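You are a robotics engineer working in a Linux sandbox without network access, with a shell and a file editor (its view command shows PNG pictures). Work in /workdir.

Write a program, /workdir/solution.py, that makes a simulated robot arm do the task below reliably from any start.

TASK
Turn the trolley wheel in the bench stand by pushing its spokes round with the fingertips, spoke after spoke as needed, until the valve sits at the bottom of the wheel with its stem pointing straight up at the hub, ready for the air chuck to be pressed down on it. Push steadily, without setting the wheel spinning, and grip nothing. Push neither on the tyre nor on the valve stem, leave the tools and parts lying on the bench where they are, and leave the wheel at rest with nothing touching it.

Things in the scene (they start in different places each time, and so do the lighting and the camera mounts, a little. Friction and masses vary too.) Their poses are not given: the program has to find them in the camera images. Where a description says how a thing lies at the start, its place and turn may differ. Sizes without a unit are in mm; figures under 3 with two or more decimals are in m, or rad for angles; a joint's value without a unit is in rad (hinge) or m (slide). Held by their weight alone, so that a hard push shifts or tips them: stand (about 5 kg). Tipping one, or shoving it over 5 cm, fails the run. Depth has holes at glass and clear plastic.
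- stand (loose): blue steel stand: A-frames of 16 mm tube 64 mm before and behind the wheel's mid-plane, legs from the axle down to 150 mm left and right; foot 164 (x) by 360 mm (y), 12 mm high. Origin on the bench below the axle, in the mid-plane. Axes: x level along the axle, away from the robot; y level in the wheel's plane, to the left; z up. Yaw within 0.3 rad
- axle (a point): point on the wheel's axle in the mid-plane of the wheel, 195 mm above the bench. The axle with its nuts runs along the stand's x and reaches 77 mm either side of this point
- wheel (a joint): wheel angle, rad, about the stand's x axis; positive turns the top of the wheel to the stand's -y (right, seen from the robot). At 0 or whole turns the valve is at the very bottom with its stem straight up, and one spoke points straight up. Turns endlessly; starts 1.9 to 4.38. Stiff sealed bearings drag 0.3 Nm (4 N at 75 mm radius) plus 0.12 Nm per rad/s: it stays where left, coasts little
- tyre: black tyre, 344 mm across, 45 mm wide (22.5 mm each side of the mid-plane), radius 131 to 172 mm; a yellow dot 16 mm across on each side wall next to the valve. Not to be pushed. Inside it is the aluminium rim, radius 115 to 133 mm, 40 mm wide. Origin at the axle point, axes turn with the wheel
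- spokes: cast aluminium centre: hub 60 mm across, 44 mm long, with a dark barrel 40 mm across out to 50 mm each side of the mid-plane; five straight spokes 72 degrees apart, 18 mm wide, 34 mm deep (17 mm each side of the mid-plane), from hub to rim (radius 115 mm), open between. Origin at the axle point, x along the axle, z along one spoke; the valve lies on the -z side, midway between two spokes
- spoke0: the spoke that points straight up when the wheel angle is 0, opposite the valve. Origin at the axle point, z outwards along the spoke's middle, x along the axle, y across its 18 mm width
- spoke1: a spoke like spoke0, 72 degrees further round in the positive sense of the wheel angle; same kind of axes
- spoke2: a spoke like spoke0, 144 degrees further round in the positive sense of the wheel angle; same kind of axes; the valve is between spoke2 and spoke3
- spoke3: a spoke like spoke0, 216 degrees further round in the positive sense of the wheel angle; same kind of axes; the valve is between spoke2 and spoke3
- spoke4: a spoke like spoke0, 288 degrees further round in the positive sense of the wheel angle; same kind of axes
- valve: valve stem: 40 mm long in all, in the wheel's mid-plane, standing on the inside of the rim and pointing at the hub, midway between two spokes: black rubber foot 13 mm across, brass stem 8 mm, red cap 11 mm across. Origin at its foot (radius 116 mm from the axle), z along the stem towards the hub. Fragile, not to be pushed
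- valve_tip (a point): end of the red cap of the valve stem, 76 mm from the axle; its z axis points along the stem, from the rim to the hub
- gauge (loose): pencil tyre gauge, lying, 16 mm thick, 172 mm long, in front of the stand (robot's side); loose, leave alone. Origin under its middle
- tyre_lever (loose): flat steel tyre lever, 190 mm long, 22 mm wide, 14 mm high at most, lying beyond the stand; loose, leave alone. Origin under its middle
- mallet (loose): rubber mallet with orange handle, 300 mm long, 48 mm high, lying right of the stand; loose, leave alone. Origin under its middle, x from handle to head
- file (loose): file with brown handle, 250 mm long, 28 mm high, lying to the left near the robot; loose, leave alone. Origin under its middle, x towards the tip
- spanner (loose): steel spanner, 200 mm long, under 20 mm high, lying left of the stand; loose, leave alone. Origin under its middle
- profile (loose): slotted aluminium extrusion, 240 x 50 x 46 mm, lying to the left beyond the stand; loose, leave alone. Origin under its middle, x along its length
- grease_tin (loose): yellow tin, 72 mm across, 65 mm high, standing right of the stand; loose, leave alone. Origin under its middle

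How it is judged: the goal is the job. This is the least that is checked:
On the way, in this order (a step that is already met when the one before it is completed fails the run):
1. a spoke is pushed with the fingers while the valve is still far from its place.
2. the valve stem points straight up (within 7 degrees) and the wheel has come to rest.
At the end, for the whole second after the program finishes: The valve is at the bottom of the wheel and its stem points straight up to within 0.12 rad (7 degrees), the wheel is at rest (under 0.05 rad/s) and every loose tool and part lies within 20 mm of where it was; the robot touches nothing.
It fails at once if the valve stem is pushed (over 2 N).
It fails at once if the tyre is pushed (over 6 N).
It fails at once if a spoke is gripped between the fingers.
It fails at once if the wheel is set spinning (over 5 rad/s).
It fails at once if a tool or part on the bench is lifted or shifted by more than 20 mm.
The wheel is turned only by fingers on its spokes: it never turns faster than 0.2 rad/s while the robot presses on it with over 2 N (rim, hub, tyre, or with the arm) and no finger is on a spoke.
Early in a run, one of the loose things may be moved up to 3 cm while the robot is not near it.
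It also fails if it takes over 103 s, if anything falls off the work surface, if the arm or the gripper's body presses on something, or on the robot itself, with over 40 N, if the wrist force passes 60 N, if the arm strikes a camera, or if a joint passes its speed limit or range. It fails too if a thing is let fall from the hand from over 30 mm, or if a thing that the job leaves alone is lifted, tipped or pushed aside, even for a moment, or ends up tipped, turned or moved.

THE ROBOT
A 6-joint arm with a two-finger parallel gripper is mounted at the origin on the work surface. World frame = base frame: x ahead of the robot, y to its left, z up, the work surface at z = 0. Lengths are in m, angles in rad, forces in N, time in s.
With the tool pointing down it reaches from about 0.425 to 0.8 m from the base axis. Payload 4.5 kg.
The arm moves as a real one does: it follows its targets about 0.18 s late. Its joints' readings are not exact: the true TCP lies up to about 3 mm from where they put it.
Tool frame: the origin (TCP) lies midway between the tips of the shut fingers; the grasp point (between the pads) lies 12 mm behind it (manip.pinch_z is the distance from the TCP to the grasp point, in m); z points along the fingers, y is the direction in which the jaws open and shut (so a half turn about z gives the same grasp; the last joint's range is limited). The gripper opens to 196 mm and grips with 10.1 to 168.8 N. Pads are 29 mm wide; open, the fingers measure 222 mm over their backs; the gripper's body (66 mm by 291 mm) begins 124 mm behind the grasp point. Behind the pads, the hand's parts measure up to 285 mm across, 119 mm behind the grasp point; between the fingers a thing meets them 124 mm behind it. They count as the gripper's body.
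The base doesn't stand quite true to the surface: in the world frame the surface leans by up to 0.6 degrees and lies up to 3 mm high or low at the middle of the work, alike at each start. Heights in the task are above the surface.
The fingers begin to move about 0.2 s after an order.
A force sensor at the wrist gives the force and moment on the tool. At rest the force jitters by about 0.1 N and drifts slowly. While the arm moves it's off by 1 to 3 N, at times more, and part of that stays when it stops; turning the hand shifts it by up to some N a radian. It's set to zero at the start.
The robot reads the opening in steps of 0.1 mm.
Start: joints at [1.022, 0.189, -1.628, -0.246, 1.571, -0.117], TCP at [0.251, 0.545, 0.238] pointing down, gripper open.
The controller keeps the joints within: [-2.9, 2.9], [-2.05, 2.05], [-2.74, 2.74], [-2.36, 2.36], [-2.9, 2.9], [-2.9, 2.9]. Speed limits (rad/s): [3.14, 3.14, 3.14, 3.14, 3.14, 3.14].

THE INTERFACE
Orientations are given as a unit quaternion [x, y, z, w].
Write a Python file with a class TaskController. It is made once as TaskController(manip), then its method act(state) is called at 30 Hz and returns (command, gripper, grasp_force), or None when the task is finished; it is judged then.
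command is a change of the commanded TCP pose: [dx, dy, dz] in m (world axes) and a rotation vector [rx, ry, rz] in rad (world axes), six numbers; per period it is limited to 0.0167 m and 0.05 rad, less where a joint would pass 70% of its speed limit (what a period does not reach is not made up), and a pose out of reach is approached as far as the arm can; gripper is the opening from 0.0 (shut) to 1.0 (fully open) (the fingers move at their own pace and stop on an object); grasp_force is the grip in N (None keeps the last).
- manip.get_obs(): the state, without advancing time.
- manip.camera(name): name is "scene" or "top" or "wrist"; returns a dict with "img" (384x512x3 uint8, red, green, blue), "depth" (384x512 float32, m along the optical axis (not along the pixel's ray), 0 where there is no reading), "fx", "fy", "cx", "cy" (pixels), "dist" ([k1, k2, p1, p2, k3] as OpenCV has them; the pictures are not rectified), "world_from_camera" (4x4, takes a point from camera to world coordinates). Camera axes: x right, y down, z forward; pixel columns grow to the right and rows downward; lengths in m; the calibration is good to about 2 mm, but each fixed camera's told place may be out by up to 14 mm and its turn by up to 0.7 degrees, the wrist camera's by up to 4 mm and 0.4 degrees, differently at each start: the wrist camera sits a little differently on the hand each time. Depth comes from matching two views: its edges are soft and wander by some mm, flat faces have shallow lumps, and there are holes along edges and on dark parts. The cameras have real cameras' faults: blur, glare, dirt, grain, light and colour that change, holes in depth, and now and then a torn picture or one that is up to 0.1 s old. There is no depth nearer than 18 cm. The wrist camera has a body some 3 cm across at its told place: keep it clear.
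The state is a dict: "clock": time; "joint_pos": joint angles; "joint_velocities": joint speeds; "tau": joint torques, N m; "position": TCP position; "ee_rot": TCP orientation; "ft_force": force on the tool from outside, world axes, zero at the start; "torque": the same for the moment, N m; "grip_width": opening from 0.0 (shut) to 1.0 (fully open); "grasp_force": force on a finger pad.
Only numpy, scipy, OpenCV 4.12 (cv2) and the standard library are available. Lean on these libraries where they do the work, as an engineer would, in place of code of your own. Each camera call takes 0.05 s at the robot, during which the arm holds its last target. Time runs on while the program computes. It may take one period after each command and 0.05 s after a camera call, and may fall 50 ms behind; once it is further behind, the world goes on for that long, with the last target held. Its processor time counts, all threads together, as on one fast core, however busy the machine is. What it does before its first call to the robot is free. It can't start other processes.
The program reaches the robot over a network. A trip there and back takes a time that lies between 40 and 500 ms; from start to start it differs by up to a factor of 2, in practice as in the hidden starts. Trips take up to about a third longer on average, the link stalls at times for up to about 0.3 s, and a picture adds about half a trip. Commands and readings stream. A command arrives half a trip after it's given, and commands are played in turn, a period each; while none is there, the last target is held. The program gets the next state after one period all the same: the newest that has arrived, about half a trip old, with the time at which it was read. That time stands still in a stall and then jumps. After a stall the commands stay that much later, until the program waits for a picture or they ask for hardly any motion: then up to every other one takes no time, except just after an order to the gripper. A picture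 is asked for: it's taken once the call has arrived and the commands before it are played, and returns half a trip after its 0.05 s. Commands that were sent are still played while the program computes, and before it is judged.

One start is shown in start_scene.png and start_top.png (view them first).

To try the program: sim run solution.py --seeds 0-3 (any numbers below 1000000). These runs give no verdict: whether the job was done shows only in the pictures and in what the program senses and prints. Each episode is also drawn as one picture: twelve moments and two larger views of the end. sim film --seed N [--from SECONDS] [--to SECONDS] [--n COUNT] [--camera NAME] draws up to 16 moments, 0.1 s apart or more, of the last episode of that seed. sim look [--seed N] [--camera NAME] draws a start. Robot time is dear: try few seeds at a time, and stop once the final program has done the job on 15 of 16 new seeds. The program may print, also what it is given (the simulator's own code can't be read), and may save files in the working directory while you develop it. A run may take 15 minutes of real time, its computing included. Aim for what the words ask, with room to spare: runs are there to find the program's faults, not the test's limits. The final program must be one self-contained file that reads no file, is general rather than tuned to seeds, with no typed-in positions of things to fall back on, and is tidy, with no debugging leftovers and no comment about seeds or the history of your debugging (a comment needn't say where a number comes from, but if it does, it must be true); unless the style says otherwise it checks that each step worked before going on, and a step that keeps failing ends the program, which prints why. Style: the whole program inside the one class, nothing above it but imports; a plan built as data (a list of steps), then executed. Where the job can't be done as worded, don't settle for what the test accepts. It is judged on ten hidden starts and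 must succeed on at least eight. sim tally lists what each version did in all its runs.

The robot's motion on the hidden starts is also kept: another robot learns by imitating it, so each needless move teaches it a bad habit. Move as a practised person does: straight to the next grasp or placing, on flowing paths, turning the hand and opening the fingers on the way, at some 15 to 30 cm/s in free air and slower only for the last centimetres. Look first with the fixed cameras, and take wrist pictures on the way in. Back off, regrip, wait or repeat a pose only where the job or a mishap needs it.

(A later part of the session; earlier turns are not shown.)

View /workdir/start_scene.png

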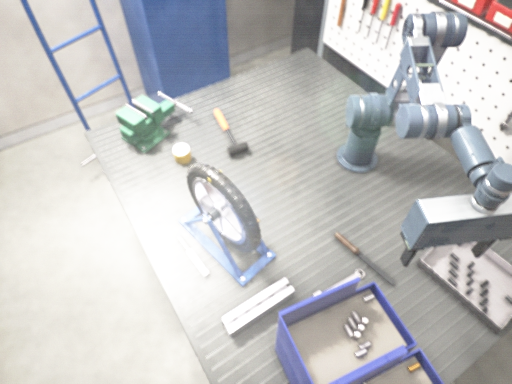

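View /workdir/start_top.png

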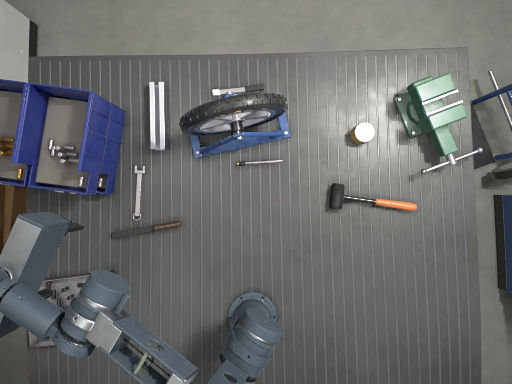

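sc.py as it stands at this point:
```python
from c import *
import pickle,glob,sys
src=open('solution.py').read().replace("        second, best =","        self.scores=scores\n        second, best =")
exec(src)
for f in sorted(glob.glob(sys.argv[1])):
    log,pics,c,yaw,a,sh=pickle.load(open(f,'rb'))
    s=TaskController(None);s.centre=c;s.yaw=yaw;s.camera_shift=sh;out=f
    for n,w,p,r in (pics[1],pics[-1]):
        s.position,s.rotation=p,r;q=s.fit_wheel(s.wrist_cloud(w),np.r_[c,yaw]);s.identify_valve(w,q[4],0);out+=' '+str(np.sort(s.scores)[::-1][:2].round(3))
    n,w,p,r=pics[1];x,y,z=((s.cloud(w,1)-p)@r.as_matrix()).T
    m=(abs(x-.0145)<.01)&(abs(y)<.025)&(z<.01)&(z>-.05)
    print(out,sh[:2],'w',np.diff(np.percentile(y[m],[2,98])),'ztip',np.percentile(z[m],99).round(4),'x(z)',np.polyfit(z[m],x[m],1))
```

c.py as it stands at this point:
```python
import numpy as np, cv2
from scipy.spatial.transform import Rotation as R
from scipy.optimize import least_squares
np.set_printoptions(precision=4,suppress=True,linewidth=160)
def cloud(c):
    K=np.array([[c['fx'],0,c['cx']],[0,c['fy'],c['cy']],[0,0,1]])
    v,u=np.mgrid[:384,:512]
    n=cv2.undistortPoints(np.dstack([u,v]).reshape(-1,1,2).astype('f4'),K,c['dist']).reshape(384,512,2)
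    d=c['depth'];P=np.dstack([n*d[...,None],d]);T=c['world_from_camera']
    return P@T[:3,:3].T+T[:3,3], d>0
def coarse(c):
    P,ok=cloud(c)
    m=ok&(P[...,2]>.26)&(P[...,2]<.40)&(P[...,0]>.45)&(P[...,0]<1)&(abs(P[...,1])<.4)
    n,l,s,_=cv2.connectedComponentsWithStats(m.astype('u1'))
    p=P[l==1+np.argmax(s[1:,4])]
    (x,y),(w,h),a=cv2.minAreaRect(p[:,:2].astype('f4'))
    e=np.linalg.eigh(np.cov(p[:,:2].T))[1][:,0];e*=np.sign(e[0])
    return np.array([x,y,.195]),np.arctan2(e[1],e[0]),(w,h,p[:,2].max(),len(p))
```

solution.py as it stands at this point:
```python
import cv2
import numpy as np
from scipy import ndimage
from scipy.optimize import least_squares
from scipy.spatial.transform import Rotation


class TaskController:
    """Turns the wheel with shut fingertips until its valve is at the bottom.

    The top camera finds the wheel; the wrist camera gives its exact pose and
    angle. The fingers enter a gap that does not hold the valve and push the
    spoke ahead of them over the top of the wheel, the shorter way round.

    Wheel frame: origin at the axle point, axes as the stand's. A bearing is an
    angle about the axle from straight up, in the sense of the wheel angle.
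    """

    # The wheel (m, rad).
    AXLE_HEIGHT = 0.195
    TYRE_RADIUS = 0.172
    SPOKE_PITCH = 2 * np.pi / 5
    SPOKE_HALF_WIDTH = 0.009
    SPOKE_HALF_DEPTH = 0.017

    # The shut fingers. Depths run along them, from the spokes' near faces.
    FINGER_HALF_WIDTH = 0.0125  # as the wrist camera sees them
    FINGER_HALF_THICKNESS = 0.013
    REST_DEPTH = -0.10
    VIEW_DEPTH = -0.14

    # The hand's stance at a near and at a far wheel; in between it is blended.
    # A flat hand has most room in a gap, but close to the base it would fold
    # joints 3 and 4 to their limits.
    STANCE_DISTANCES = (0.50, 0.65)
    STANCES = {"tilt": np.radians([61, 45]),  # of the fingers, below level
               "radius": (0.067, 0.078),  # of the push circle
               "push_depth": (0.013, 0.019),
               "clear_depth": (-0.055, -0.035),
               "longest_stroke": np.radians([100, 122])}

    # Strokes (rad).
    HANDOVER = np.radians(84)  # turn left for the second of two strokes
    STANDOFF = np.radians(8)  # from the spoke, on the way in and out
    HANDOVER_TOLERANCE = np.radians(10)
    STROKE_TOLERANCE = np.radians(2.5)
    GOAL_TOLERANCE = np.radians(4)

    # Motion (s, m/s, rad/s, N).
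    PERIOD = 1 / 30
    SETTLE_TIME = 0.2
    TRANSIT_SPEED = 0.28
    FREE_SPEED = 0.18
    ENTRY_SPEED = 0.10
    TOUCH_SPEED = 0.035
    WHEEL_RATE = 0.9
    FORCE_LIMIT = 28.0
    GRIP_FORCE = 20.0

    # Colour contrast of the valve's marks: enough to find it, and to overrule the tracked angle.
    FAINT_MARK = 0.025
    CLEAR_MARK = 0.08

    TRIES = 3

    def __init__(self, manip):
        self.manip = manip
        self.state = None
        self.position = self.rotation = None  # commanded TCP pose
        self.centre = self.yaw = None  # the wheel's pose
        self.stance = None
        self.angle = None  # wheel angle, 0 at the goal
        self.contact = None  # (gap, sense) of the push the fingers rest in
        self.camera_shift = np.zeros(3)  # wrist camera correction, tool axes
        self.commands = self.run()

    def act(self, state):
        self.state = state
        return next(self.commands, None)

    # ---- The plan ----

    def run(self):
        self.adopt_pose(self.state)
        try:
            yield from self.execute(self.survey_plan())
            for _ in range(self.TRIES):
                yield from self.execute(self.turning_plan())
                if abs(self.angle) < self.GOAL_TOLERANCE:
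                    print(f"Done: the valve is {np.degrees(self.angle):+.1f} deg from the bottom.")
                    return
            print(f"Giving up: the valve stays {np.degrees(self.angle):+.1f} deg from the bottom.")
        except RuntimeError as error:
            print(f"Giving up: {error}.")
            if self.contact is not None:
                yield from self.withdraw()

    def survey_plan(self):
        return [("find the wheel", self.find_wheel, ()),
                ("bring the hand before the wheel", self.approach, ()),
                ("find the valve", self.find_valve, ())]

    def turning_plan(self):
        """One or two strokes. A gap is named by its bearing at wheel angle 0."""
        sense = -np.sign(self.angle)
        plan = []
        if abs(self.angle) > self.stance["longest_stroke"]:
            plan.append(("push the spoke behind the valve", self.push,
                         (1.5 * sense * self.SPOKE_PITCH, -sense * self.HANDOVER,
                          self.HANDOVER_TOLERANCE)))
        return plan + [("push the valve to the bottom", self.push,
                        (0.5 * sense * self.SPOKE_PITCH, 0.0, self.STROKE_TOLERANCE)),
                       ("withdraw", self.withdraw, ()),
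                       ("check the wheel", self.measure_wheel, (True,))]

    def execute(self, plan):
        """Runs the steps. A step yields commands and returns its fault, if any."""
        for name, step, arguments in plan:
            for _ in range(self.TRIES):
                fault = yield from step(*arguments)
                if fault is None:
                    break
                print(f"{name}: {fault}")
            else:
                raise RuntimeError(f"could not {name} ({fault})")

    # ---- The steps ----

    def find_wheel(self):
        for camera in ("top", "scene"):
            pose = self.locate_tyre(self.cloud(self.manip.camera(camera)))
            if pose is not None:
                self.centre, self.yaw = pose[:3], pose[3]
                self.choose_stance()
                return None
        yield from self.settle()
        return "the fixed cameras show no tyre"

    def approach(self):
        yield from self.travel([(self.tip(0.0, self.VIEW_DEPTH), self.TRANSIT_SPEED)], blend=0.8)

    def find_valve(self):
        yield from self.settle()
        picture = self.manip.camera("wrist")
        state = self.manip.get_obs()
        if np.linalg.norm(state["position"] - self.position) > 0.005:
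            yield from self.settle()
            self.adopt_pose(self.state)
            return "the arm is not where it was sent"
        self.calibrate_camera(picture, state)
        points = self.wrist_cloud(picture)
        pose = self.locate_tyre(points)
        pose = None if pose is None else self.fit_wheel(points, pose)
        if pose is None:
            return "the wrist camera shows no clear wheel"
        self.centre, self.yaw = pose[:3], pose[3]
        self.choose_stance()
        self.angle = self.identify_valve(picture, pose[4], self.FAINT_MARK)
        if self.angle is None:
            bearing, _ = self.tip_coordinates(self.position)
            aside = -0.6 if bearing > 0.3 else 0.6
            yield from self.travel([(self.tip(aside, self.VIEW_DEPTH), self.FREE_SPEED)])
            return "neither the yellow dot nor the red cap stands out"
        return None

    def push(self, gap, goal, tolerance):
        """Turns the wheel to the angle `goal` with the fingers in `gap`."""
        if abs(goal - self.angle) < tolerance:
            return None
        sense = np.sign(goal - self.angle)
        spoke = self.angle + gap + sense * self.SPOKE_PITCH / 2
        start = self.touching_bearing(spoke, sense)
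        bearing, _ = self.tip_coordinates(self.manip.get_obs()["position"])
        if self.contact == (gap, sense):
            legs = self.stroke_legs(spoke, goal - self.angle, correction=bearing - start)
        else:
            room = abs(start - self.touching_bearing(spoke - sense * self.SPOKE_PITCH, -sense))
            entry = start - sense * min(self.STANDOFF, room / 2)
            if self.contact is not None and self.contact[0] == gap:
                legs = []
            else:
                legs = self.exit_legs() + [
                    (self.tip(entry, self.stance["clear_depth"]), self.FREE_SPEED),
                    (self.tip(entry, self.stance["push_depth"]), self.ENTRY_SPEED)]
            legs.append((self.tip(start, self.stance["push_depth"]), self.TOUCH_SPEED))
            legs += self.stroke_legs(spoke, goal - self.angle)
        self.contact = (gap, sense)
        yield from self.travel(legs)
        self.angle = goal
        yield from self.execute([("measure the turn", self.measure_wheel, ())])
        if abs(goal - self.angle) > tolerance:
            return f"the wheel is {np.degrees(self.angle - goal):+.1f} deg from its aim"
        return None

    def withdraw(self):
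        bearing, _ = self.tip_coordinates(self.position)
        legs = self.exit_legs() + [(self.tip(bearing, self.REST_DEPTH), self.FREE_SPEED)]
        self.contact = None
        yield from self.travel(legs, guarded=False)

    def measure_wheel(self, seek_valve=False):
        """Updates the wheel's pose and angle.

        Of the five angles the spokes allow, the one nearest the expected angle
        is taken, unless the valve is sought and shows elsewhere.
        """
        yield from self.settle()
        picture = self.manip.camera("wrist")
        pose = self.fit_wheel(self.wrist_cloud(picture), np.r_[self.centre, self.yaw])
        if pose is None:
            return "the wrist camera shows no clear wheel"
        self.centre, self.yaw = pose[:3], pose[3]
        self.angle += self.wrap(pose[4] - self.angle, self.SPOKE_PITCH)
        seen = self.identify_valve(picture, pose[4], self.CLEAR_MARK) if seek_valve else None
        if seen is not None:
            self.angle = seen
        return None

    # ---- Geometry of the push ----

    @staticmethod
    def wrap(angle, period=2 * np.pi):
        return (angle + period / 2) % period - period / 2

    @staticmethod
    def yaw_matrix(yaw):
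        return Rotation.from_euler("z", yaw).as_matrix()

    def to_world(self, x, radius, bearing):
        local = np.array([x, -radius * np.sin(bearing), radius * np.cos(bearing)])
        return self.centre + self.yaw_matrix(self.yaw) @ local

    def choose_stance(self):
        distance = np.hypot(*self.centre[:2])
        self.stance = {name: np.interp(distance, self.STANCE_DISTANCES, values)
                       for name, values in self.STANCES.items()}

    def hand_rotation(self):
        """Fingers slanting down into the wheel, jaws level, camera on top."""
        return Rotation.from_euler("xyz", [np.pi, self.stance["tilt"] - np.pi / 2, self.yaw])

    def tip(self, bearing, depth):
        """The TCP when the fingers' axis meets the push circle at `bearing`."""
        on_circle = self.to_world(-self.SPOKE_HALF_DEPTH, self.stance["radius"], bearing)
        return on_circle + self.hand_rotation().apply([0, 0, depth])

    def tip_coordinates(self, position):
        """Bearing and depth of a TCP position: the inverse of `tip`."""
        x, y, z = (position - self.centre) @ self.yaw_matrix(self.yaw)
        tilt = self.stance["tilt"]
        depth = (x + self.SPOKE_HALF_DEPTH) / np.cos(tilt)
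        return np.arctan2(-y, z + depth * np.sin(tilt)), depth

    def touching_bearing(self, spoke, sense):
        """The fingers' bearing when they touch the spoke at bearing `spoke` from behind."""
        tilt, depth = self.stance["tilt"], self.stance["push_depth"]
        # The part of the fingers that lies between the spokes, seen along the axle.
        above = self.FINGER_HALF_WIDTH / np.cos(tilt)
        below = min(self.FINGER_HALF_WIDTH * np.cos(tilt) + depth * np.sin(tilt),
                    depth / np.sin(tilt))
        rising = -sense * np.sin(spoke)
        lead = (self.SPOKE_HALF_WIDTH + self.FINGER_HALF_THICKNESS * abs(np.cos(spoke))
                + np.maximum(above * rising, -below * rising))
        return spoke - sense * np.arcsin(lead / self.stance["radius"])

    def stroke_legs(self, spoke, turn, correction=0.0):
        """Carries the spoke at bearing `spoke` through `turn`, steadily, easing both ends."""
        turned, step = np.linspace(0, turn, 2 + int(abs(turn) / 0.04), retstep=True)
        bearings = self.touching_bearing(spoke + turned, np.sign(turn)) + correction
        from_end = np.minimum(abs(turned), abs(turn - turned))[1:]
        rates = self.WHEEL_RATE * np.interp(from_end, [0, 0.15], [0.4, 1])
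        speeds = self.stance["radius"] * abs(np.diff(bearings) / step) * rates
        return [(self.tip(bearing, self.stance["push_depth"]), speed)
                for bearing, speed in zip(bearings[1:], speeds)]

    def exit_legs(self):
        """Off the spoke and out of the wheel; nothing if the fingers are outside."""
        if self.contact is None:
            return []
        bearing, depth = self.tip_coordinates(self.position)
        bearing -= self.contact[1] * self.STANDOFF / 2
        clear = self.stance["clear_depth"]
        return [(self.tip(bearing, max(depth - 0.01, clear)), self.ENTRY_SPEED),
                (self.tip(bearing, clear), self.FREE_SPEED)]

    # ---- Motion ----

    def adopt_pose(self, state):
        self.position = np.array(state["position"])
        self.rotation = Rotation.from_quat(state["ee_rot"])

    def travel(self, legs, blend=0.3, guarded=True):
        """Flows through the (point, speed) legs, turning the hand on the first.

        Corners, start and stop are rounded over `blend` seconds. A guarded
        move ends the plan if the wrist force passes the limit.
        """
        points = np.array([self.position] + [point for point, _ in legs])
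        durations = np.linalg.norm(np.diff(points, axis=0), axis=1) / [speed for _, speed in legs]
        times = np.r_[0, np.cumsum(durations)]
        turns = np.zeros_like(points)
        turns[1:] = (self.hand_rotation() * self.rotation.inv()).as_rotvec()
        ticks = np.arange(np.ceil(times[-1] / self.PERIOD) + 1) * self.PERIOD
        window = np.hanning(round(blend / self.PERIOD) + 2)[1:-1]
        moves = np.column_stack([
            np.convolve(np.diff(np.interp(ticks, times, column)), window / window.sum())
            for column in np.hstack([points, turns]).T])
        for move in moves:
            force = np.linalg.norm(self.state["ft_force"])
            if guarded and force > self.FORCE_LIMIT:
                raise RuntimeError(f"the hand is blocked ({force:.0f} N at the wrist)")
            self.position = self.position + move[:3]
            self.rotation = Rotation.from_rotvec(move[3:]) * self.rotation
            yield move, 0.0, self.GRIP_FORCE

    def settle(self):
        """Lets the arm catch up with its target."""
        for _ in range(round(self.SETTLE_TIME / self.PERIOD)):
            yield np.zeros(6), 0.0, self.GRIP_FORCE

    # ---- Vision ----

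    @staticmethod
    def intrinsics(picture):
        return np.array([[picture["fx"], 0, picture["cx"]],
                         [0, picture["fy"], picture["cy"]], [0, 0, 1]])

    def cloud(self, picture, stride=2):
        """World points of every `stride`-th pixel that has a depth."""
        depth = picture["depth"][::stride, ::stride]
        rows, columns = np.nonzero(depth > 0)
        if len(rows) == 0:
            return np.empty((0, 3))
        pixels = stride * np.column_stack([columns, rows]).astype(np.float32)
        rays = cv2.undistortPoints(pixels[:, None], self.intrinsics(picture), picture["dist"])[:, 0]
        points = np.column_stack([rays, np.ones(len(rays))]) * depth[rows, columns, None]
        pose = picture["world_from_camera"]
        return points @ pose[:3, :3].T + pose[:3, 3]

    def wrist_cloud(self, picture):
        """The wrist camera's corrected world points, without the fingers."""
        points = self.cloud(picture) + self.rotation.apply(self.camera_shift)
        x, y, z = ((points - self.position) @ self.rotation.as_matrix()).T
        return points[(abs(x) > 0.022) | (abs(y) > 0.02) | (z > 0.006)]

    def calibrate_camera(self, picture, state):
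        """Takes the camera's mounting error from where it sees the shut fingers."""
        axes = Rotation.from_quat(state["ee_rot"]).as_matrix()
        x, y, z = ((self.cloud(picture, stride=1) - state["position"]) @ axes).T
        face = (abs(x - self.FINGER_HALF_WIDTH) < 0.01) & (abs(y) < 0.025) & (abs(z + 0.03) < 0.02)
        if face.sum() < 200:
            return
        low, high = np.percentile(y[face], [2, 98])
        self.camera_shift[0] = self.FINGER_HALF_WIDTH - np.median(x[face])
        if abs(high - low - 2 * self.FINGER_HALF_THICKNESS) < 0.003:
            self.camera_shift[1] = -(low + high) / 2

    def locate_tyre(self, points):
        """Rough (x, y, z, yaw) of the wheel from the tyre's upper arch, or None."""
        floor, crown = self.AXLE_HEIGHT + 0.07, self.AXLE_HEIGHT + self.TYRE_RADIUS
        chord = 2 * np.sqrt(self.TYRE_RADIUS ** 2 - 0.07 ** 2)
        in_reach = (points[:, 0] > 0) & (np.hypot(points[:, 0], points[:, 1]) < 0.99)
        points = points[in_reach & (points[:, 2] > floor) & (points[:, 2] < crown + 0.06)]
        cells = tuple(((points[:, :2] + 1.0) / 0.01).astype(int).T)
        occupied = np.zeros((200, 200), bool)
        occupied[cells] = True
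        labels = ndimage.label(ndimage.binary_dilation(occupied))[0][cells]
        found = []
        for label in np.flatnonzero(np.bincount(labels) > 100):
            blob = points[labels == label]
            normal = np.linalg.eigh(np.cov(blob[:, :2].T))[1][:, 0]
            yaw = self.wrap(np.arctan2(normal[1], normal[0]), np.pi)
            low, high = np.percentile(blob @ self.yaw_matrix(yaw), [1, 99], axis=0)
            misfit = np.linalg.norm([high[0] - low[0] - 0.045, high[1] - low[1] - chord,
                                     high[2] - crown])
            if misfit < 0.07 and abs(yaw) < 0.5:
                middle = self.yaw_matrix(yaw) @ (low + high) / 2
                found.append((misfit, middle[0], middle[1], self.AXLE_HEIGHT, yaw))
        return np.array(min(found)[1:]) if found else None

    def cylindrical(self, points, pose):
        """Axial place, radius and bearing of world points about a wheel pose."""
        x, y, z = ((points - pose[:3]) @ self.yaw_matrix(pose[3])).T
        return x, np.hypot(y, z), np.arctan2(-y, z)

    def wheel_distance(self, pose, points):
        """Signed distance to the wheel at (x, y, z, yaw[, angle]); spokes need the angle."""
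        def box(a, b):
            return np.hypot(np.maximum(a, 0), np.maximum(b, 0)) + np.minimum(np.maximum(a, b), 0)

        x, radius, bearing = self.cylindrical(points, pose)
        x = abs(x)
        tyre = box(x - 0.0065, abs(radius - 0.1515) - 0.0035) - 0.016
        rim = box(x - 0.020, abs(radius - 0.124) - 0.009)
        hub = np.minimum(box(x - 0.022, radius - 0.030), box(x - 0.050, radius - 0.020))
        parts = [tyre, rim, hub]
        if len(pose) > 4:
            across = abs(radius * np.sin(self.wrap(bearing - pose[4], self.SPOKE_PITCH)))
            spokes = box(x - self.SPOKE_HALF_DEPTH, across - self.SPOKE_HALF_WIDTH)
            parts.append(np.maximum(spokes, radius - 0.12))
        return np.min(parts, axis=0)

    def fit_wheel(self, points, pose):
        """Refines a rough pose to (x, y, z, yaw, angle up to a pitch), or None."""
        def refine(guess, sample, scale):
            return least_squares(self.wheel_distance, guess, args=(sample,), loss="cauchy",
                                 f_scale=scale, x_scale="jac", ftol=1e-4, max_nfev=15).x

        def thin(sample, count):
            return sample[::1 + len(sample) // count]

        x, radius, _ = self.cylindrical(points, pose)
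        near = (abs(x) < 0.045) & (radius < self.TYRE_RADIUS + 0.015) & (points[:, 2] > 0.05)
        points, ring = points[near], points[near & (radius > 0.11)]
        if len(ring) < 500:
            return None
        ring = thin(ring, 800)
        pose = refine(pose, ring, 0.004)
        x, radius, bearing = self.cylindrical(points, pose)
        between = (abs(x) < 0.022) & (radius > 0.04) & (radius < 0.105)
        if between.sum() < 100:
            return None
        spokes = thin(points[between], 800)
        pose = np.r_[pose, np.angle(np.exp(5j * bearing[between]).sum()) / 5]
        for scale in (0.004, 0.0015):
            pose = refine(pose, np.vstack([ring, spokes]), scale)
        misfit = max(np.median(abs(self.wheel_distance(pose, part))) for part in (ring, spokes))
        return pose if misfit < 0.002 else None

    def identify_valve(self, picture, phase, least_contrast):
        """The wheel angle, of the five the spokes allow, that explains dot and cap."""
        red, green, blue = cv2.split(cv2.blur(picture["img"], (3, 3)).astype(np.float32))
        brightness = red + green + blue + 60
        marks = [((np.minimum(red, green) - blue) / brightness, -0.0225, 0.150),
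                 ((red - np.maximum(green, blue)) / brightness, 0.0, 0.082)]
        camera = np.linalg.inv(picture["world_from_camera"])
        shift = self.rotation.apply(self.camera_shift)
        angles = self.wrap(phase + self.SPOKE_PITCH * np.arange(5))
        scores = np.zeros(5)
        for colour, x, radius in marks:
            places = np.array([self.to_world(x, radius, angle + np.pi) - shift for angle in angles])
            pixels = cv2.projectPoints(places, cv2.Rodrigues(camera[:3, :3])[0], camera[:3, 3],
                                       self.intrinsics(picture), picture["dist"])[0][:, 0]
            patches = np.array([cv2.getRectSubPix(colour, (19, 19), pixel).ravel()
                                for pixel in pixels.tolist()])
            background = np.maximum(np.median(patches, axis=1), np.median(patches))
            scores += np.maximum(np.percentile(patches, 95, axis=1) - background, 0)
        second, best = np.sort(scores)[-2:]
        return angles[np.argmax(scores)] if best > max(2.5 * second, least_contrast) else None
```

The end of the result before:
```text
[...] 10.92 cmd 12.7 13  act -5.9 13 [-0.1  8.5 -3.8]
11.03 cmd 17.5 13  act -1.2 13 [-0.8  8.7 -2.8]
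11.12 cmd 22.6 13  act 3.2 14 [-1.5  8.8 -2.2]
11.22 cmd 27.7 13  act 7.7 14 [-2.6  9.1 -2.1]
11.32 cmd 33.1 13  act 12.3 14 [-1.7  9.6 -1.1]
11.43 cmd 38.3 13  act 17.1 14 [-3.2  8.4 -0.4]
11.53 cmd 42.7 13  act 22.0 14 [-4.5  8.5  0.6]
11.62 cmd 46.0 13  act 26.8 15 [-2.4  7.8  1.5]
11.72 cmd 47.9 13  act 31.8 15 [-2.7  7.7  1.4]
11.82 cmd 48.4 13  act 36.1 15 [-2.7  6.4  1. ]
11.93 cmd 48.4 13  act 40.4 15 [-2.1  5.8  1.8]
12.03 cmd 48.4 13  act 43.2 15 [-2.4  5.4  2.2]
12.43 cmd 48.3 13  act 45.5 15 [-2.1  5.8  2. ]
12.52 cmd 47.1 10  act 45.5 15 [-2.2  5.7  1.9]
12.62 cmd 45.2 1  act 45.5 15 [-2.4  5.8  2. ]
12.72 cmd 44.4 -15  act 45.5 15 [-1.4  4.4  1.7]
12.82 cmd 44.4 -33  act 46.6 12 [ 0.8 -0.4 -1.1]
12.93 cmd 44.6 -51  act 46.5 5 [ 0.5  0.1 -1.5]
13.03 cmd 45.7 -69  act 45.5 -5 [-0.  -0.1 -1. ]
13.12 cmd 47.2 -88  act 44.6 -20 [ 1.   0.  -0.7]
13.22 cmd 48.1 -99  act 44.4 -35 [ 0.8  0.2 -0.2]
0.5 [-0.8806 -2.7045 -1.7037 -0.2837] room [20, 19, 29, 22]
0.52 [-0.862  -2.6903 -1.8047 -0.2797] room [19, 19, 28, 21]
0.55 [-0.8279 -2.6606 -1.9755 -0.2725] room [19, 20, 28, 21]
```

```bash
cd /workdir; sed -i 's/np.maximum(np.median(patches, axis=1), np.median(patches))/np.maximum(np.median(patches, axis=1), 0)/; s/max(2.5 \* second/max(2 * second/' solution.py; python sc.py '*/r_*' | cut -c1-50; mv d/r_* old/; cat solution.py wrap.txt > dbg.py; sim run dbg.py --seeds 113,100,108,110,9,10 | grep -v -e drawn -e printed
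```

```text
d/r_-0.2850.pkl [0.273 0.008] [0.014 0.005] [-0.00
d/r_0.0658.pkl [0.052 0.014] [0.054 0.01 ] [-0.005
d/r_0.1256.pkl [0.124 0.009] [0.002 0.   ] [-0.000
d/r_0.1971.pkl [0.285 0.   ] [0. 0.] [-0.0038  0.0
old/r_-0.0269.pkl [0.373 0.015] [0.013 0.011] [-0.
old/r_-0.0701.pkl [0.334 0.004] [0.024 0.007] [-0.
old/r_-0.1615.pkl [0.184 0.   ] [0. 0.] [-0.001   
old/r_-0.2440.pkl [0.268 0.009] [0.009 0.007] [-0.
old/r_-0.2467.pkl [0.162 0.018] [0.004 0.002] [0.0
old/r_-0.2804.pkl [0.219 0.017] [0.008 0.003] [0.0
old/r_0.0549.pkl [0.314 0.004] [0.008 0.002] [-0.0
old/r_0.1714.pkl [0.198 0.005] [0.001 0.   ] [-0.0
old/r_0.2745.pkl [0.325 0.   ] [0. 0.] [0.0022 0.0
seed 113: ran (17.98 s)
  peaks (forces smoothed over 0.04 s; joint_speed as a share of its limit): {'wrist_N': 8.93, 'joint_speed': 0.34}
    top t=0.0 [ 0.5175 -0.0837  0.195 ] 0.0594 None track [0.0052 0.0309 0.0323]
    valve t=3.6 [ 0.505  -0.0924  0.1932] 0.0670 173.99 track [0.0139 0.3005 0.3747]
    meas t=8.2 [ 0.5042 -0.0913  0.1937] 0.0658 88.23 track [ 0.7663 -0.7345  2.8578]
    meas t=12.8 [ 0.5042 -0.0912  0.1936] 0.0662 4.07 track [ 0.9069 -0.7951  2.9822]
    push the valve to the bottom: the wheel is +4.1 deg from its aim
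    meas t=13.7 [ 0.5041 -0.0912  0.1934] 0.0667 2.7 track [ 0.9482 -0.7413  3.0244]
    push the valve to the bottom: the wheel is +2.7 deg from its aim
    meas t=14.7 [ 0.5042 -0.0911  0.1935] 0.0656 2.32 track [ 0.8177 -0.1549  2.3379]
    meas t=16.2 [ 0.5045 -0.0921  0.1932] 0.0645 1.93 track [ 0.2633  0.7956 -0.3348]
    Done: the valve is +1.9 deg from the bottom.
    q2-4 min [-0.7956 -2.6296 -1.3561] shift [-0.0049  0.0005  0.    ]
seed 100: ran (12.32 s)
  peaks (forces smoothed over 0.04 s; joint_speed as a share of its limit): {'wrist_N': 9.17, 'joint_speed': 0.28}
    top t=0.0 [0.5768 0.1049 0.195 ] -0.2807 None track [-0.0015  0.023   0.0153]
    valve t=3.0 [0.5794 0.1325 0.1943] -0.2761 -112.32 track [-0.005   0.288   0.3918]
    meas t=8.0 [0.5794 0.1321 0.1945] -0.2733 -4.61 track [0.5006 1.0025 2.6357]
    push the valve to the bottom: the wheel is -4.6 deg from its aim
    meas t=9.0 [0.5794 0.1321 0.1945] -0.2746 -1.77 track [0.4824 1.132  2.5885]
    meas t=10.6 [0.5795 0.1322 0.1943] -0.2752 -1.71 track [ 0.2032 -0.3884  0.0186]
    Done: the valve is -1.7 deg from the bottom.
    q2-4 min [-0.4183 -2.5215 -1.7974] shift [0. 0. 0.]
seed 108: ran (14.33 s)
  peaks (forces smoothed over 0.04 s; joint_speed as a share of its limit): {'wrist_N': 9.78, 'joint_speed': 0.27}
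    top t=0.0 [0.5938 0.0465 0.195 ] -0.0865 None track [0.0173 0.0045 0.0035]
    valve t=3.2 [0.5907 0.0585 0.1919] -0.0880 143.44 track [0.0138 0.2725 0.4604]
    meas t=6.8 [0.59   0.0582 0.1919] -0.0894 83.42 track [ 0.161  -0.6326  0.7209]
    meas t=11.1 [0.5901 0.0581 0.1918] -0.0893 0.55 track [ 0.344  -0.3902  2.2711]
    meas t=12.7 [0.5902 0.0581 0.1916] -0.0895 0.29 track [0.2045 0.3506 0.0493]
    Done: the valve is +0.3 deg from the bottom.
    q2-4 min [-0.5273 -2.558  -1.8448] shift [0.0009 0.0013 0.    ]
seed 110: ran (15.86 s)
  peaks (forces smoothed over 0.04 s; joint_speed as a share of its limit): {'wrist_N': 9.14, 'joint_speed': 0.32}
    top t=0.0 [ 0.5551 -0.0467  0.195 ] 0.0073 None track [0.0004 0.0074 0.0067]
    valve t=3.5 [ 0.5762 -0.044   0.1956] 0.0050 143.07 track [-0.0236  0.3072  0.3406]
    meas t=7.2 [ 0.5751 -0.0439  0.1955] 0.0054 89.32 track [ 0.4189 -1.854   1.5835]
    meas t=11.7 [ 0.5752 -0.0439  0.1954] 0.0048 5.85 track [ 0.9779 -0.7413  3.0859]
    push the valve to the bottom: the wheel is +5.8 deg from its aim
    meas t=12.7 [ 0.5752 -0.0441  0.1953] 0.0054 2.11 track [ 0.9653 -0.8378  3.0223]
    meas t=14.2 [ 0.5755 -0.0439  0.1954] 0.0062 2.0 track [0.2622 0.7064 0.1519]
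    Done: the valve is +2.0 deg from the bottom.
    q2-4 min [-0.7179 -2.5651 -1.8052] shift [0.0005 0.0013 0.    ]
seed 9: ran (15.57 s, 0.05 s of it while the program computed)
  peaks (forces smoothed over 0.04 s; joint_speed as a share of its limit): {'wrist_N': 9.55, 'joint_speed': 0.27}
    top t=0.0 [ 0.6343 -0.007   0.195 ] 0.1597 None track [ 0.0068  0.0011 -0.0099]
    valve t=3.5 [ 0.6187 -0.0117  0.1959] 0.1696 -149.43 track [-0.0033  0.2778  0.3693]
    meas t=7.2 [ 0.6179 -0.012   0.1954] 0.1683 -86.71 track [0.3369 0.8855 1.8725]
    meas t=11.6 [ 0.6177 -0.0122  0.1954] 0.1708 -2.9 track [0.3392 0.7675 2.3158]
    push the valve to the bottom: the wheel is -2.9 deg from its aim
    meas t=12.4 [ 0.6178 -0.0122  0.1955] 0.1705 -1.73 track [0.352  0.7028 2.3057]
    meas t=13.9 [ 0.6184 -0.0119  0.1958] 0.1693 -1.66 track [ 0.2027 -0.1567  0.08  ]
    Done: the valve is -1.7 deg from the bottom.
    q2-4 min [-0.5572 -2.5367 -1.8961] shift [-0.0018 -0.0005  0.    ]
seed 10: ran (16.11 s)
  peaks (forces smoothed over 0.04 s; joint_speed as a share of its limit): {'wrist_N': 9.78, 'joint_speed': 0.25}
    top t=0.0 [ 0.6463 -0.0727  0.195 ] -0.2142 None track [0.0115 0.0052 0.0295]
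    valve t=3.6 [ 0.645  -0.0703  0.1937] -0.2061 -177.83 track [-0.0172  0.2685  0.4548]
    meas t=8.2 [ 0.6447 -0.0716  0.1936] -0.2039 -85.44 track [0.4152 0.2848 1.7593]
    meas t=12.7 [ 0.6446 -0.0716  0.1937] -0.2034 0.04 track [0.2828 0.0887 1.1395]
    meas t=14.3 [ 0.6448 -0.071   0.1939] -0.2045 1.01 track [ 0.1182 -0.141  -0.2636]
    Done: the valve is +1.0 deg from the bottom.
    q2-4 min [-0.5082 -2.542  -2.0885] shift [0.0007 0.0039 0.    ]
6 run
```

```bash
cd /workdir; python - <<'E'
s=open('solution.py').read()
def rp(a,b,n=1):
    global s
    assert s.count(a)==n,(a,s.count(a))
    s=s.replace(a,b)
i=s.index("        bearing, _ = self.tip_coordinates(self.manip");j=s.index("    def withdraw")
s=s[:i]+'''        touch = (self.tip(start, self.stance["push_depth"]), self.TOUCH_SPEED)
        turn = goal - self.angle
        entering = self.contact is None or self.contact[0] != gap
        if entering:
            room = abs(start - self.touching_bearing(spoke - sense * self.SPOKE_PITCH, -sense))
            entry = start - sense * min(self.STANDOFF, room / 2)
            legs = (self.exit_legs()
                    + [(self.tip(entry, self.stance["clear_depth"]), self.FREE_SPEED),
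                       (self.tip(entry, self.stance["push_depth"]), self.ENTRY_SPEED), touch]
                    + self.stroke_legs(spoke, turn + sense * self.lead))
        elif self.contact[1] == sense:  # stopped short: carry on from where the fingers are
            bearing, _ = self.tip_coordinates(self.position)
            legs = self.stroke_legs(spoke, turn, correction=bearing - start)
        else:  # went too far: cross the gap to its other spoke
            legs = [touch] + self.stroke_legs(spoke, turn)
        self.contact = (gap, sense)
        yield from self.travel(legs)
        self.angle = goal
        yield from self.execute([("measure the turn", self.measure_wheel, ())])
        shortfall = sense * (goal - self.angle)
        if entering:
            self.lead = np.clip(self.lead + shortfall - self.CREEP, *self.LEAD_RANGE)
        if abs(shortfall) > tolerance:
            return f"the wheel is {np.degrees(self.angle - goal):+.1f} deg from its aim"
        return None

'''+s[j:]
rp('''    STROKE_TOLERANCE = np.radians(2.5)
    GOAL_TOLERANCE = np.radians(4)
''','''    STROKE_TOLERANCE = np.radians(3)
    GOAL_TOLERANCE = np.radians(4.5)
    FIRST_LEAD = np.radians(1.5)  # pushed beyond the aim, as the arm gives under load
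    LEAD_RANGE = np.radians([-2, 6])
    CREEP = np.radians(0.7)  # the wheel still gains this after it has been measured
''')
rp("        self.camera_shift = np.zeros","        self.lead = self.FIRST_LEAD  # each stroke's shortfall corrects it for the next\n        self.camera_shift = np.zeros")
open('solution.py','w').write(s)
E
cat solution.py wrap.txt > dbg.py; (cat dbg.py; echo "    CREEP=np.radians(-8);LEAD_RANGE=np.radians([-2,12])") > inj.py; sim run inj.py --seeds 110 | grep -v -e drawn -e printed; sim run dbg.py --seeds 110,113,4 | grep -v -e drawn -e printed
```

```text
seed 110: ran (17.29 s)
  peaks (forces smoothed over 0.04 s; joint_speed as a share of its limit): {'wrist_N': 9.16, 'joint_speed': 0.32}
    top t=0.0 [ 0.5551 -0.0467  0.195 ] 0.0073 None track [0.0004 0.0074 0.0067]
    valve t=3.5 [ 0.5762 -0.044   0.1956] 0.0050 143.07 track [-0.0236  0.3072  0.3406]
    meas t=7.2 [ 0.5751 -0.044   0.1954] 0.0059 87.76 track [ 0.44   -1.8581  1.6203]
    meas t=11.9 [ 0.5753 -0.0441  0.1953] 0.0053 -6.74 track [ 1.1738 -0.5377  3.3224]
    push the valve to the bottom: the wheel is -6.7 deg from its aim
    meas t=14.1 [ 0.5751 -0.0442  0.1953] 0.0052 0.02 track [0.0217 0.2713 0.23  ]
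    meas t=15.6 [ 0.5756 -0.0438  0.1954] 0.0053 0.29 track [ 0.2486 -0.0832  0.2002]
    Done: the valve is +0.3 deg from the bottom.
    q2-4 min [-0.7179 -2.5652 -1.867 ] shift [0.0005 0.0013 0.    ]
1 run
seed 110: ran (14.95 s)
  peaks (forces smoothed over 0.04 s; joint_speed as a share of its limit): {'wrist_N': 9.12, 'joint_speed': 0.32}
    top t=0.0 [ 0.5551 -0.0467  0.195 ] 0.0073 None track [0.0004 0.0074 0.0067]
    valve t=3.5 [ 0.5762 -0.044   0.1956] 0.0050 143.07 track [-0.0236  0.3072  0.3406]
    meas t=7.2 [ 0.5751 -0.044   0.1954] 0.0059 87.76 track [ 0.44   -1.8581  1.6203]
    meas t=11.7 [ 0.5753 -0.044   0.1954] 0.0046 1.04 track [ 1.0321 -0.7455  3.1275]
    meas t=13.3 [ 0.5756 -0.0441  0.1954] 0.0065 0.78 track [0.2474 0.6978 0.1167]
    Done: the valve is +0.8 deg from the bottom.
    q2-4 min [-0.7179 -2.5678 -1.8138] shift [0.0005 0.0013 0.    ]
seed 113: ran (16.12 s)
  peaks (forces smoothed over 0.04 s; joint_speed as a share of its limit): {'wrist_N': 8.96, 'joint_speed': 0.35}
    top t=0.0 [ 0.5175 -0.0837  0.195 ] 0.0594 None track [0.0052 0.0309 0.0323]
    valve t=3.6 [ 0.505  -0.0924  0.1932] 0.0670 173.99 track [0.0139 0.3005 0.3747]
    meas t=8.2 [ 0.5041 -0.0912  0.1935] 0.0657 86.59 track [ 0.7705 -0.7552  2.8474]
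    meas t=12.8 [ 0.5042 -0.0912  0.1935] 0.0661 0.37 track [ 0.9488 -0.7726  2.9951]
    meas t=14.3 [ 0.5044 -0.092   0.1933] 0.0647 0.07 track [0.3355 0.6617 0.1062]
    Done: the valve is +0.1 deg from the bottom.
    q2-4 min [-0.7956 -2.6367 -1.3744] shift [-0.0049  0.0005  0.    ]
seed 4: ran (15.67 s)
  peaks (forces smoothed over 0.04 s; joint_speed as a share of its limit): {'wrist_N': 10.49, 'joint_speed': 0.21}
    top t=0.0 [0.6947 0.065  0.195 ] -0.2607 None track [ 0.0204 -0.0057  0.0032]
    valve t=3.3 [0.7017 0.0694 0.1913] -0.2426 -164.63 track [-0.0171  0.2709  0.4228]
    meas t=7.7 [0.7014 0.0689 0.1921] -0.2428 -82.89 track [0.4782 0.3028 2.4134]
    meas t=12.2 [0.7013 0.0689 0.1922] -0.2429 0.86 track [0.2319 0.1582 1.0219]
    meas t=13.8 [0.7014 0.0694 0.1917] -0.2444 2.04 track [ 0.1844 -0.2008 -0.193 ]
    Done: the valve is +2.0 deg from the bottom.
    q2-4 min [-0.2451 -2.3724 -1.95  ] shift [-0.0021  0.0011  0.    ]
3 run
```

```bash
cd /workdir; sed -n 1,335p solution.py; awk 'length>100' solution.py; cat > tau.py <<'E'
from c import *
import pickle,glob
fs=sorted(glob.glob('d/r_*'));L=[[l[0] for l in pickle.load(open(f,'rb'))[0]] for f in fs]
def feat(l):
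    q=np.array([s['joint_pos'] for s in l]);v=np.array([s['joint_velocities'] for s in l]);F=np.array([s['ft_force'] for s in l]);a=q[:,1];b=a-q[:,2];c=b+q[:,3]
    return np.c_[np.sin(a),np.sin(b),np.sin(c),np.cos(c)*np.sin(q[:,4]),np.ones(len(q)),np.tanh(v[:,:4]/.01),v[:,:4],F],np.array([s['tau'][:4] for s in l])
X,Y=map(np.vstack,zip(*map(feat,L)));W=np.linalg.lstsq(X,Y,rcond=None)[0]
for f,l in zip(fs,L):
    x,y=feat(l);r=cv2.blur(y-x@W,(1,5));print(f,min(s['joint_pos'][2] for s in l).round(2),abs(r[80:]).max(0).round(1))
E
python tau.py
```

```text
import cv2
import numpy as np
from scipy import ndimage
from scipy.optimize import least_squares
from scipy.spatial.transform import Rotation


class TaskController:
    """Turns the wheel with shut fingertips until its valve is at the bottom.

    The top camera finds the wheel; the wrist camera gives its exact pose and
    angle. The fingers enter a gap that does not hold the valve and push the
    spoke ahead of them over the top of the wheel, the shorter way round.

    Wheel frame: origin at the axle point, axes as the stand's. A bearing is an
    angle about the axle from straight up, in the sense of the wheel angle.
    """

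    # The wheel (m, rad).
    AXLE_HEIGHT = 0.195
    TYRE_RADIUS = 0.172
    SPOKE_PITCH = 2 * np.pi / 5
    SPOKE_HALF_WIDTH = 0.009
    SPOKE_HALF_DEPTH = 0.017

    # The shut fingers. Depths run along them, from the spokes' near faces.
    FINGER_HALF_WIDTH = 0.0125  # as the wrist camera sees them
    FINGER_HALF_THICKNESS = 0.013
    REST_DEPTH = -0.10
    VIEW_DEPTH = -0.14

    # The hand's stance at a near and at a far wheel; in between it is blended.
    # A flat hand has most room in a gap, but close to the base it would fold
    # joints 3 and 4 to their limits.
    STANCE_DISTANCES = (0.50, 0.65)
    STANCES = {"tilt": np.radians([61, 45]),  # of the fingers, below level
               "radius": (0.067, 0.078),  # of the push circle
               "push_depth": (0.013, 0.019),
               "clear_depth": (-0.055, -0.035),
               "longest_stroke": np.radians([100, 122])}

    # Strokes (rad).
    HANDOVER = np.radians(84)  # turn left for the second of two strokes
    STANDOFF = np.radians(8)  # from the spoke, on the way in and out
    HANDOVER_TOLERANCE = np.radians(10)
    STROKE_TOLERANCE = np.radians(3)
    GOAL_TOLERANCE = np.radians(4.5)
    FIRST_LEAD = np.radians(1.5)  # pushed beyond the aim, as the arm gives under load
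    LEAD_RANGE = np.radians([-2, 6])
    CREEP = np.radians(0.7)  # the wheel still gains this after it has been measured

    # Motion (s, m/s, rad/s, N).
    PERIOD = 1 / 30
    SETTLE_TIME = 0.2
    TRANSIT_SPEED = 0.28
    FREE_SPEED = 0.18
    ENTRY_SPEED = 0.10
    TOUCH_SPEED = 0.035
    WHEEL_RATE = 0.9
    FORCE_LIMIT = 28.0
    GRIP_FORCE = 20.0

    # Colour contrast of the valve's marks: enough to find it, and to overrule the tracked angle.
    FAINT_MARK = 0.025
    CLEAR_MARK = 0.08

    TRIES = 3

    def __init__(self, manip):
        self.manip = manip
        self.state = None
        self.position = self.rotation = None  # commanded TCP pose
        self.centre = self.yaw = None  # the wheel's pose
        self.stance = None
        self.angle = None  # wheel angle, 0 at the goal
        self.contact = None  # (gap, sense) of the push the fingers rest in
        self.lead = self.FIRST_LEAD  # each stroke's shortfall corrects it for the next
        self.camera_shift = np.zeros(3)  # wrist camera correction, tool axes
        self.commands = self.run()

    def act(self, state):
        self.state = state
        return next(self.commands, None)

    # ---- The plan ----

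    def run(self):
        self.adopt_pose(self.state)
        try:
            yield from self.execute(self.survey_plan())
            for _ in range(self.TRIES):
                yield from self.execute(self.turning_plan())
                if abs(self.angle) < self.GOAL_TOLERANCE:
                    print(f"Done: the valve is {np.degrees(self.angle):+.1f} deg from the bottom.")
                    return
            print(f"Giving up: the valve stays {np.degrees(self.angle):+.1f} deg from the bottom.")
        except RuntimeError as error:
            print(f"Giving up: {error}.")
            if self.contact is not None:
                yield from self.withdraw()

    def survey_plan(self):
        return [("find the wheel", self.find_wheel, ()),
                ("bring the hand before the wheel", self.approach, ()),
                ("find the valve", self.find_valve, ())]

    def turning_plan(self):
        """One or two strokes. A gap is named by its bearing at wheel angle 0."""
        sense = -np.sign(self.angle)
        plan = []
        if abs(self.angle) > self.stance["longest_stroke"]:
            plan.append(("push the spoke behind the valve", self.push,
                         (1.5 * sense * self.SPOKE_PITCH, -sense * self.HANDOVER,
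                          self.HANDOVER_TOLERANCE)))
        return plan + [("push the valve to the bottom", self.push,
                        (0.5 * sense * self.SPOKE_PITCH, 0.0, self.STROKE_TOLERANCE)),
                       ("withdraw", self.withdraw, ()),
                       ("check the wheel", self.measure_wheel, (True,))]

    def execute(self, plan):
        """Runs the steps. A step yields commands and returns its fault, if any."""
        for name, step, arguments in plan:
            for _ in range(self.TRIES):
                fault = yield from step(*arguments)
                if fault is None:
                    break
                print(f"{name}: {fault}")
            else:
                raise RuntimeError(f"could not {name} ({fault})")

    # ---- The steps ----

    def find_wheel(self):
        for camera in ("top", "scene"):
            pose = self.locate_tyre(self.cloud(self.manip.camera(camera)))
            if pose is not None:
                self.centre, self.yaw = pose[:3], pose[3]
                self.choose_stance()
                return None
        yield from self.settle()
        return "the fixed cameras show no tyre"

    def approach(self):
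        yield from self.travel([(self.tip(0.0, self.VIEW_DEPTH), self.TRANSIT_SPEED)], blend=0.8)

    def find_valve(self):
        yield from self.settle()
        picture = self.manip.camera("wrist")
        state = self.manip.get_obs()
        if np.linalg.norm(state["position"] - self.position) > 0.005:
            yield from self.settle()
            self.adopt_pose(self.state)
            return "the arm is not where it was sent"
        self.calibrate_camera(picture, state)
        points = self.wrist_cloud(picture)
        pose = self.locate_tyre(points)
        pose = None if pose is None else self.fit_wheel(points, pose)
        if pose is None:
            return "the wrist camera shows no clear wheel"
        self.centre, self.yaw = pose[:3], pose[3]
        self.choose_stance()
        self.angle = self.identify_valve(picture, pose[4], self.FAINT_MARK)
        if self.angle is None:
            bearing, _ = self.tip_coordinates(self.position)
            aside = -0.6 if bearing > 0.3 else 0.6
            yield from self.travel([(self.tip(aside, self.VIEW_DEPTH), self.FREE_SPEED)])
            return "neither the yellow dot nor the red cap stands out"
        return None

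    def push(self, gap, goal, tolerance):
        """Turns the wheel to the angle `goal` with the fingers in `gap`."""
        if abs(goal - self.angle) < tolerance:
            return None
        sense = np.sign(goal - self.angle)
        spoke = self.angle + gap + sense * self.SPOKE_PITCH / 2
        start = self.touching_bearing(spoke, sense)
        touch = (self.tip(start, self.stance["push_depth"]), self.TOUCH_SPEED)
        turn = goal - self.angle
        entering = self.contact is None or self.contact[0] != gap
        if entering:
            room = abs(start - self.touching_bearing(spoke - sense * self.SPOKE_PITCH, -sense))
            entry = start - sense * min(self.STANDOFF, room / 2)
            legs = (self.exit_legs()
                    + [(self.tip(entry, self.stance["clear_depth"]), self.FREE_SPEED),
                       (self.tip(entry, self.stance["push_depth"]), self.ENTRY_SPEED), touch]
                    + self.stroke_legs(spoke, turn + sense * self.lead))
        elif self.contact[1] == sense:  # stopped short: carry on from where the fingers are
            bearing, _ = self.tip_coordinates(self.position)
            legs = self.stroke_legs(spoke, turn, correction=bearing - start)
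        else:  # went too far: cross the gap to its other spoke
            legs = [touch] + self.stroke_legs(spoke, turn)
        self.contact = (gap, sense)
        yield from self.travel(legs)
        self.angle = goal
        yield from self.execute([("measure the turn", self.measure_wheel, ())])
        shortfall = sense * (goal - self.angle)
        if entering:
            self.lead = np.clip(self.lead + shortfall - self.CREEP, *self.LEAD_RANGE)
        if abs(shortfall) > tolerance:
            return f"the wheel is {np.degrees(self.angle - goal):+.1f} deg from its aim"
        return None

    def withdraw(self):
        bearing, _ = self.tip_coordinates(self.position)
        legs = self.exit_legs() + [(self.tip(bearing, self.REST_DEPTH), self.FREE_SPEED)]
        self.contact = None
        yield from self.travel(legs, guarded=False)

    def measure_wheel(self, seek_valve=False):
        """Updates the wheel's pose and angle.

        Of the five angles the spokes allow, the one nearest the expected angle
        is taken, unless the valve is sought and shows elsewhere.
        """
        yield from self.settle()
        picture = self.manip.camera("wrist")
        pose = self.fit_wheel(self.wrist_cloud(picture), np.r_[self.centre, self.yaw])
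        if pose is None:
            return "the wrist camera shows no clear wheel"
        self.centre, self.yaw = pose[:3], pose[3]
        self.angle += self.wrap(pose[4] - self.angle, self.SPOKE_PITCH)
        seen = self.identify_valve(picture, pose[4], self.CLEAR_MARK) if seek_valve else None
        if seen is not None:
            self.angle = seen
        return None

    # ---- Geometry of the push ----

    @staticmethod
    def wrap(angle, period=2 * np.pi):
        return (angle + period / 2) % period - period / 2

    @staticmethod
    def yaw_matrix(yaw):
        return Rotation.from_euler("z", yaw).as_matrix()

    def to_world(self, x, radius, bearing):
        local = np.array([x, -radius * np.sin(bearing), radius * np.cos(bearing)])
        return self.centre + self.yaw_matrix(self.yaw) @ local

    def choose_stance(self):
        distance = np.hypot(*self.centre[:2])
        self.stance = {name: np.interp(distance, self.STANCE_DISTANCES, values)
                       for name, values in self.STANCES.items()}

    def hand_rotation(self):
        """Fingers slanting down into the wheel, jaws level, camera on top."""
        return Rotation.from_euler("xyz", [np.pi, self.stance["tilt"] - np.pi / 2, self.yaw])

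    def tip(self, bearing, depth):
        """The TCP when the fingers' axis meets the push circle at `bearing`."""
        on_circle = self.to_world(-self.SPOKE_HALF_DEPTH, self.stance["radius"], bearing)
        return on_circle + self.hand_rotation().apply([0, 0, depth])

    def tip_coordinates(self, position):
        """Bearing and depth of a TCP position: the inverse of `tip`."""
        x, y, z = (position - self.centre) @ self.yaw_matrix(self.yaw)
        tilt = self.stance["tilt"]
        depth = (x + self.SPOKE_HALF_DEPTH) / np.cos(tilt)
        return np.arctan2(-y, z + depth * np.sin(tilt)), depth

    def touching_bearing(self, spoke, sense):
        """The fingers' bearing when they touch the spoke at bearing `spoke` from behind."""
        tilt, depth = self.stance["tilt"], self.stance["push_depth"]
        # The part of the fingers that lies between the spokes, seen along the axle.
        above = self.FINGER_HALF_WIDTH / np.cos(tilt)
        below = min(self.FINGER_HALF_WIDTH * np.cos(tilt) + depth * np.sin(tilt),
                    depth / np.sin(tilt))
        rising = -sense * np.sin(spoke)
        lead = (self.SPOKE_HALF_WIDTH + self.FINGER_HALF_THICKNESS * abs(np.cos(spoke))
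                + np.maximum(above * rising, -below * rising))
        return spoke - sense * np.arcsin(lead / self.stance["radius"])

    def stroke_legs(self, spoke, turn, correction=0.0):
        """Carries the spoke at bearing `spoke` through `turn`, steadily, easing both ends."""
        turned, step = np.linspace(0, turn, 2 + int(abs(turn) / 0.04), retstep=True)
        bearings = self.touching_bearing(spoke + turned, np.sign(turn)) + correction
        from_end = np.minimum(abs(turned), abs(turn - turned))[1:]
        rates = self.WHEEL_RATE * np.interp(from_end, [0, 0.15], [0.4, 1])
        speeds = self.stance["radius"] * abs(np.diff(bearings) / step) * rates
        return [(self.tip(bearing, self.stance["push_depth"]), speed)
                for bearing, speed in zip(bearings[1:], speeds)]

    def exit_legs(self):
        """Off the spoke and out of the wheel; nothing if the fingers are outside."""
        if self.contact is None:
            return []
        bearing, depth = self.tip_coordinates(self.position)
        bearing -= self.contact[1] * self.STANDOFF / 2
        clear = self.stance["clear_depth"]
        return [(self.tip(bearing, max(depth - 0.01, clear)), self.ENTRY_SPEED),
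                (self.tip(bearing, clear), self.FREE_SPEED)]

    # ---- Motion ----

    def adopt_pose(self, state):
        self.position = np.array(state["position"])
        self.rotation = Rotation.from_quat(state["ee_rot"])

    def travel(self, legs, blend=0.3, guarded=True):
        """Flows through the (point, speed) legs, turning the hand on the first.

        Corners, start and stop are rounded over `blend` seconds. A guarded
        move ends the plan if the wrist force passes the limit.
        """
        points = np.array([self.position] + [point for point, _ in legs])
        durations = np.linalg.norm(np.diff(points, axis=0), axis=1) / [speed for _, speed in legs]
        times = np.r_[0, np.cumsum(durations)]
        turns = np.zeros_like(points)
        turns[1:] = (self.hand_rotation() * self.rotation.inv()).as_rotvec()
        ticks = np.arange(np.ceil(times[-1] / self.PERIOD) + 1) * self.PERIOD
        window = np.hanning(round(blend / self.PERIOD) + 2)[1:-1]
        moves = np.column_stack([
            np.convolve(np.diff(np.interp(ticks, times, column)), window / window.sum())
            for column in np.hstack([points, turns]).T])
        for move in moves:
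            force = np.linalg.norm(self.state["ft_force"])
            if guarded and force > self.FORCE_LIMIT:
                raise RuntimeError(f"the hand is blocked ({force:.0f} N at the wrist)")
            self.position = self.position + move[:3]
            self.rotation = Rotation.from_rotvec(move[3:]) * self.rotation
            yield move, 0.0, self.GRIP_FORCE

    def settle(self):
        """Lets the arm catch up with its target."""
        for _ in range(round(self.SETTLE_TIME / self.PERIOD)):
            yield np.zeros(6), 0.0, self.GRIP_FORCE

    # ---- Vision ----

    @staticmethod
    def intrinsics(picture):
        return np.array([[picture["fx"], 0, picture["cx"]],
                         [0, picture["fy"], picture["cy"]], [0, 0, 1]])

d/r_-0.0895.pkl -2.56 [2.9 6.3 3.7 1.2]
d/r_-0.2045.pkl -2.54 [3.1 6.  2.9 1.2]
d/r_-0.2444.pkl -2.37 [2.8 5.6 3.7 1.3]
d/r_-0.2752.pkl -2.52 [3.4 5.3 2.6 1.2]
d/r_0.0053.pkl -2.57 [2.9 7.2 2.8 1.2]
d/r_0.0062.pkl -2.57 [2.8 6.1 1.9 1.3]
d/r_0.0065.pkl -2.57 [2.7 6.  1.9 1.3]
d/r_0.0645.pkl -2.63 [2.7 5.4 2.9 1.6]
d/r_0.0647.pkl -2.64 [2.6 5.4 2.4 1.4]
d/r_0.1693.pkl -2.54 [3.5 5.4 4.1 1.4]
```

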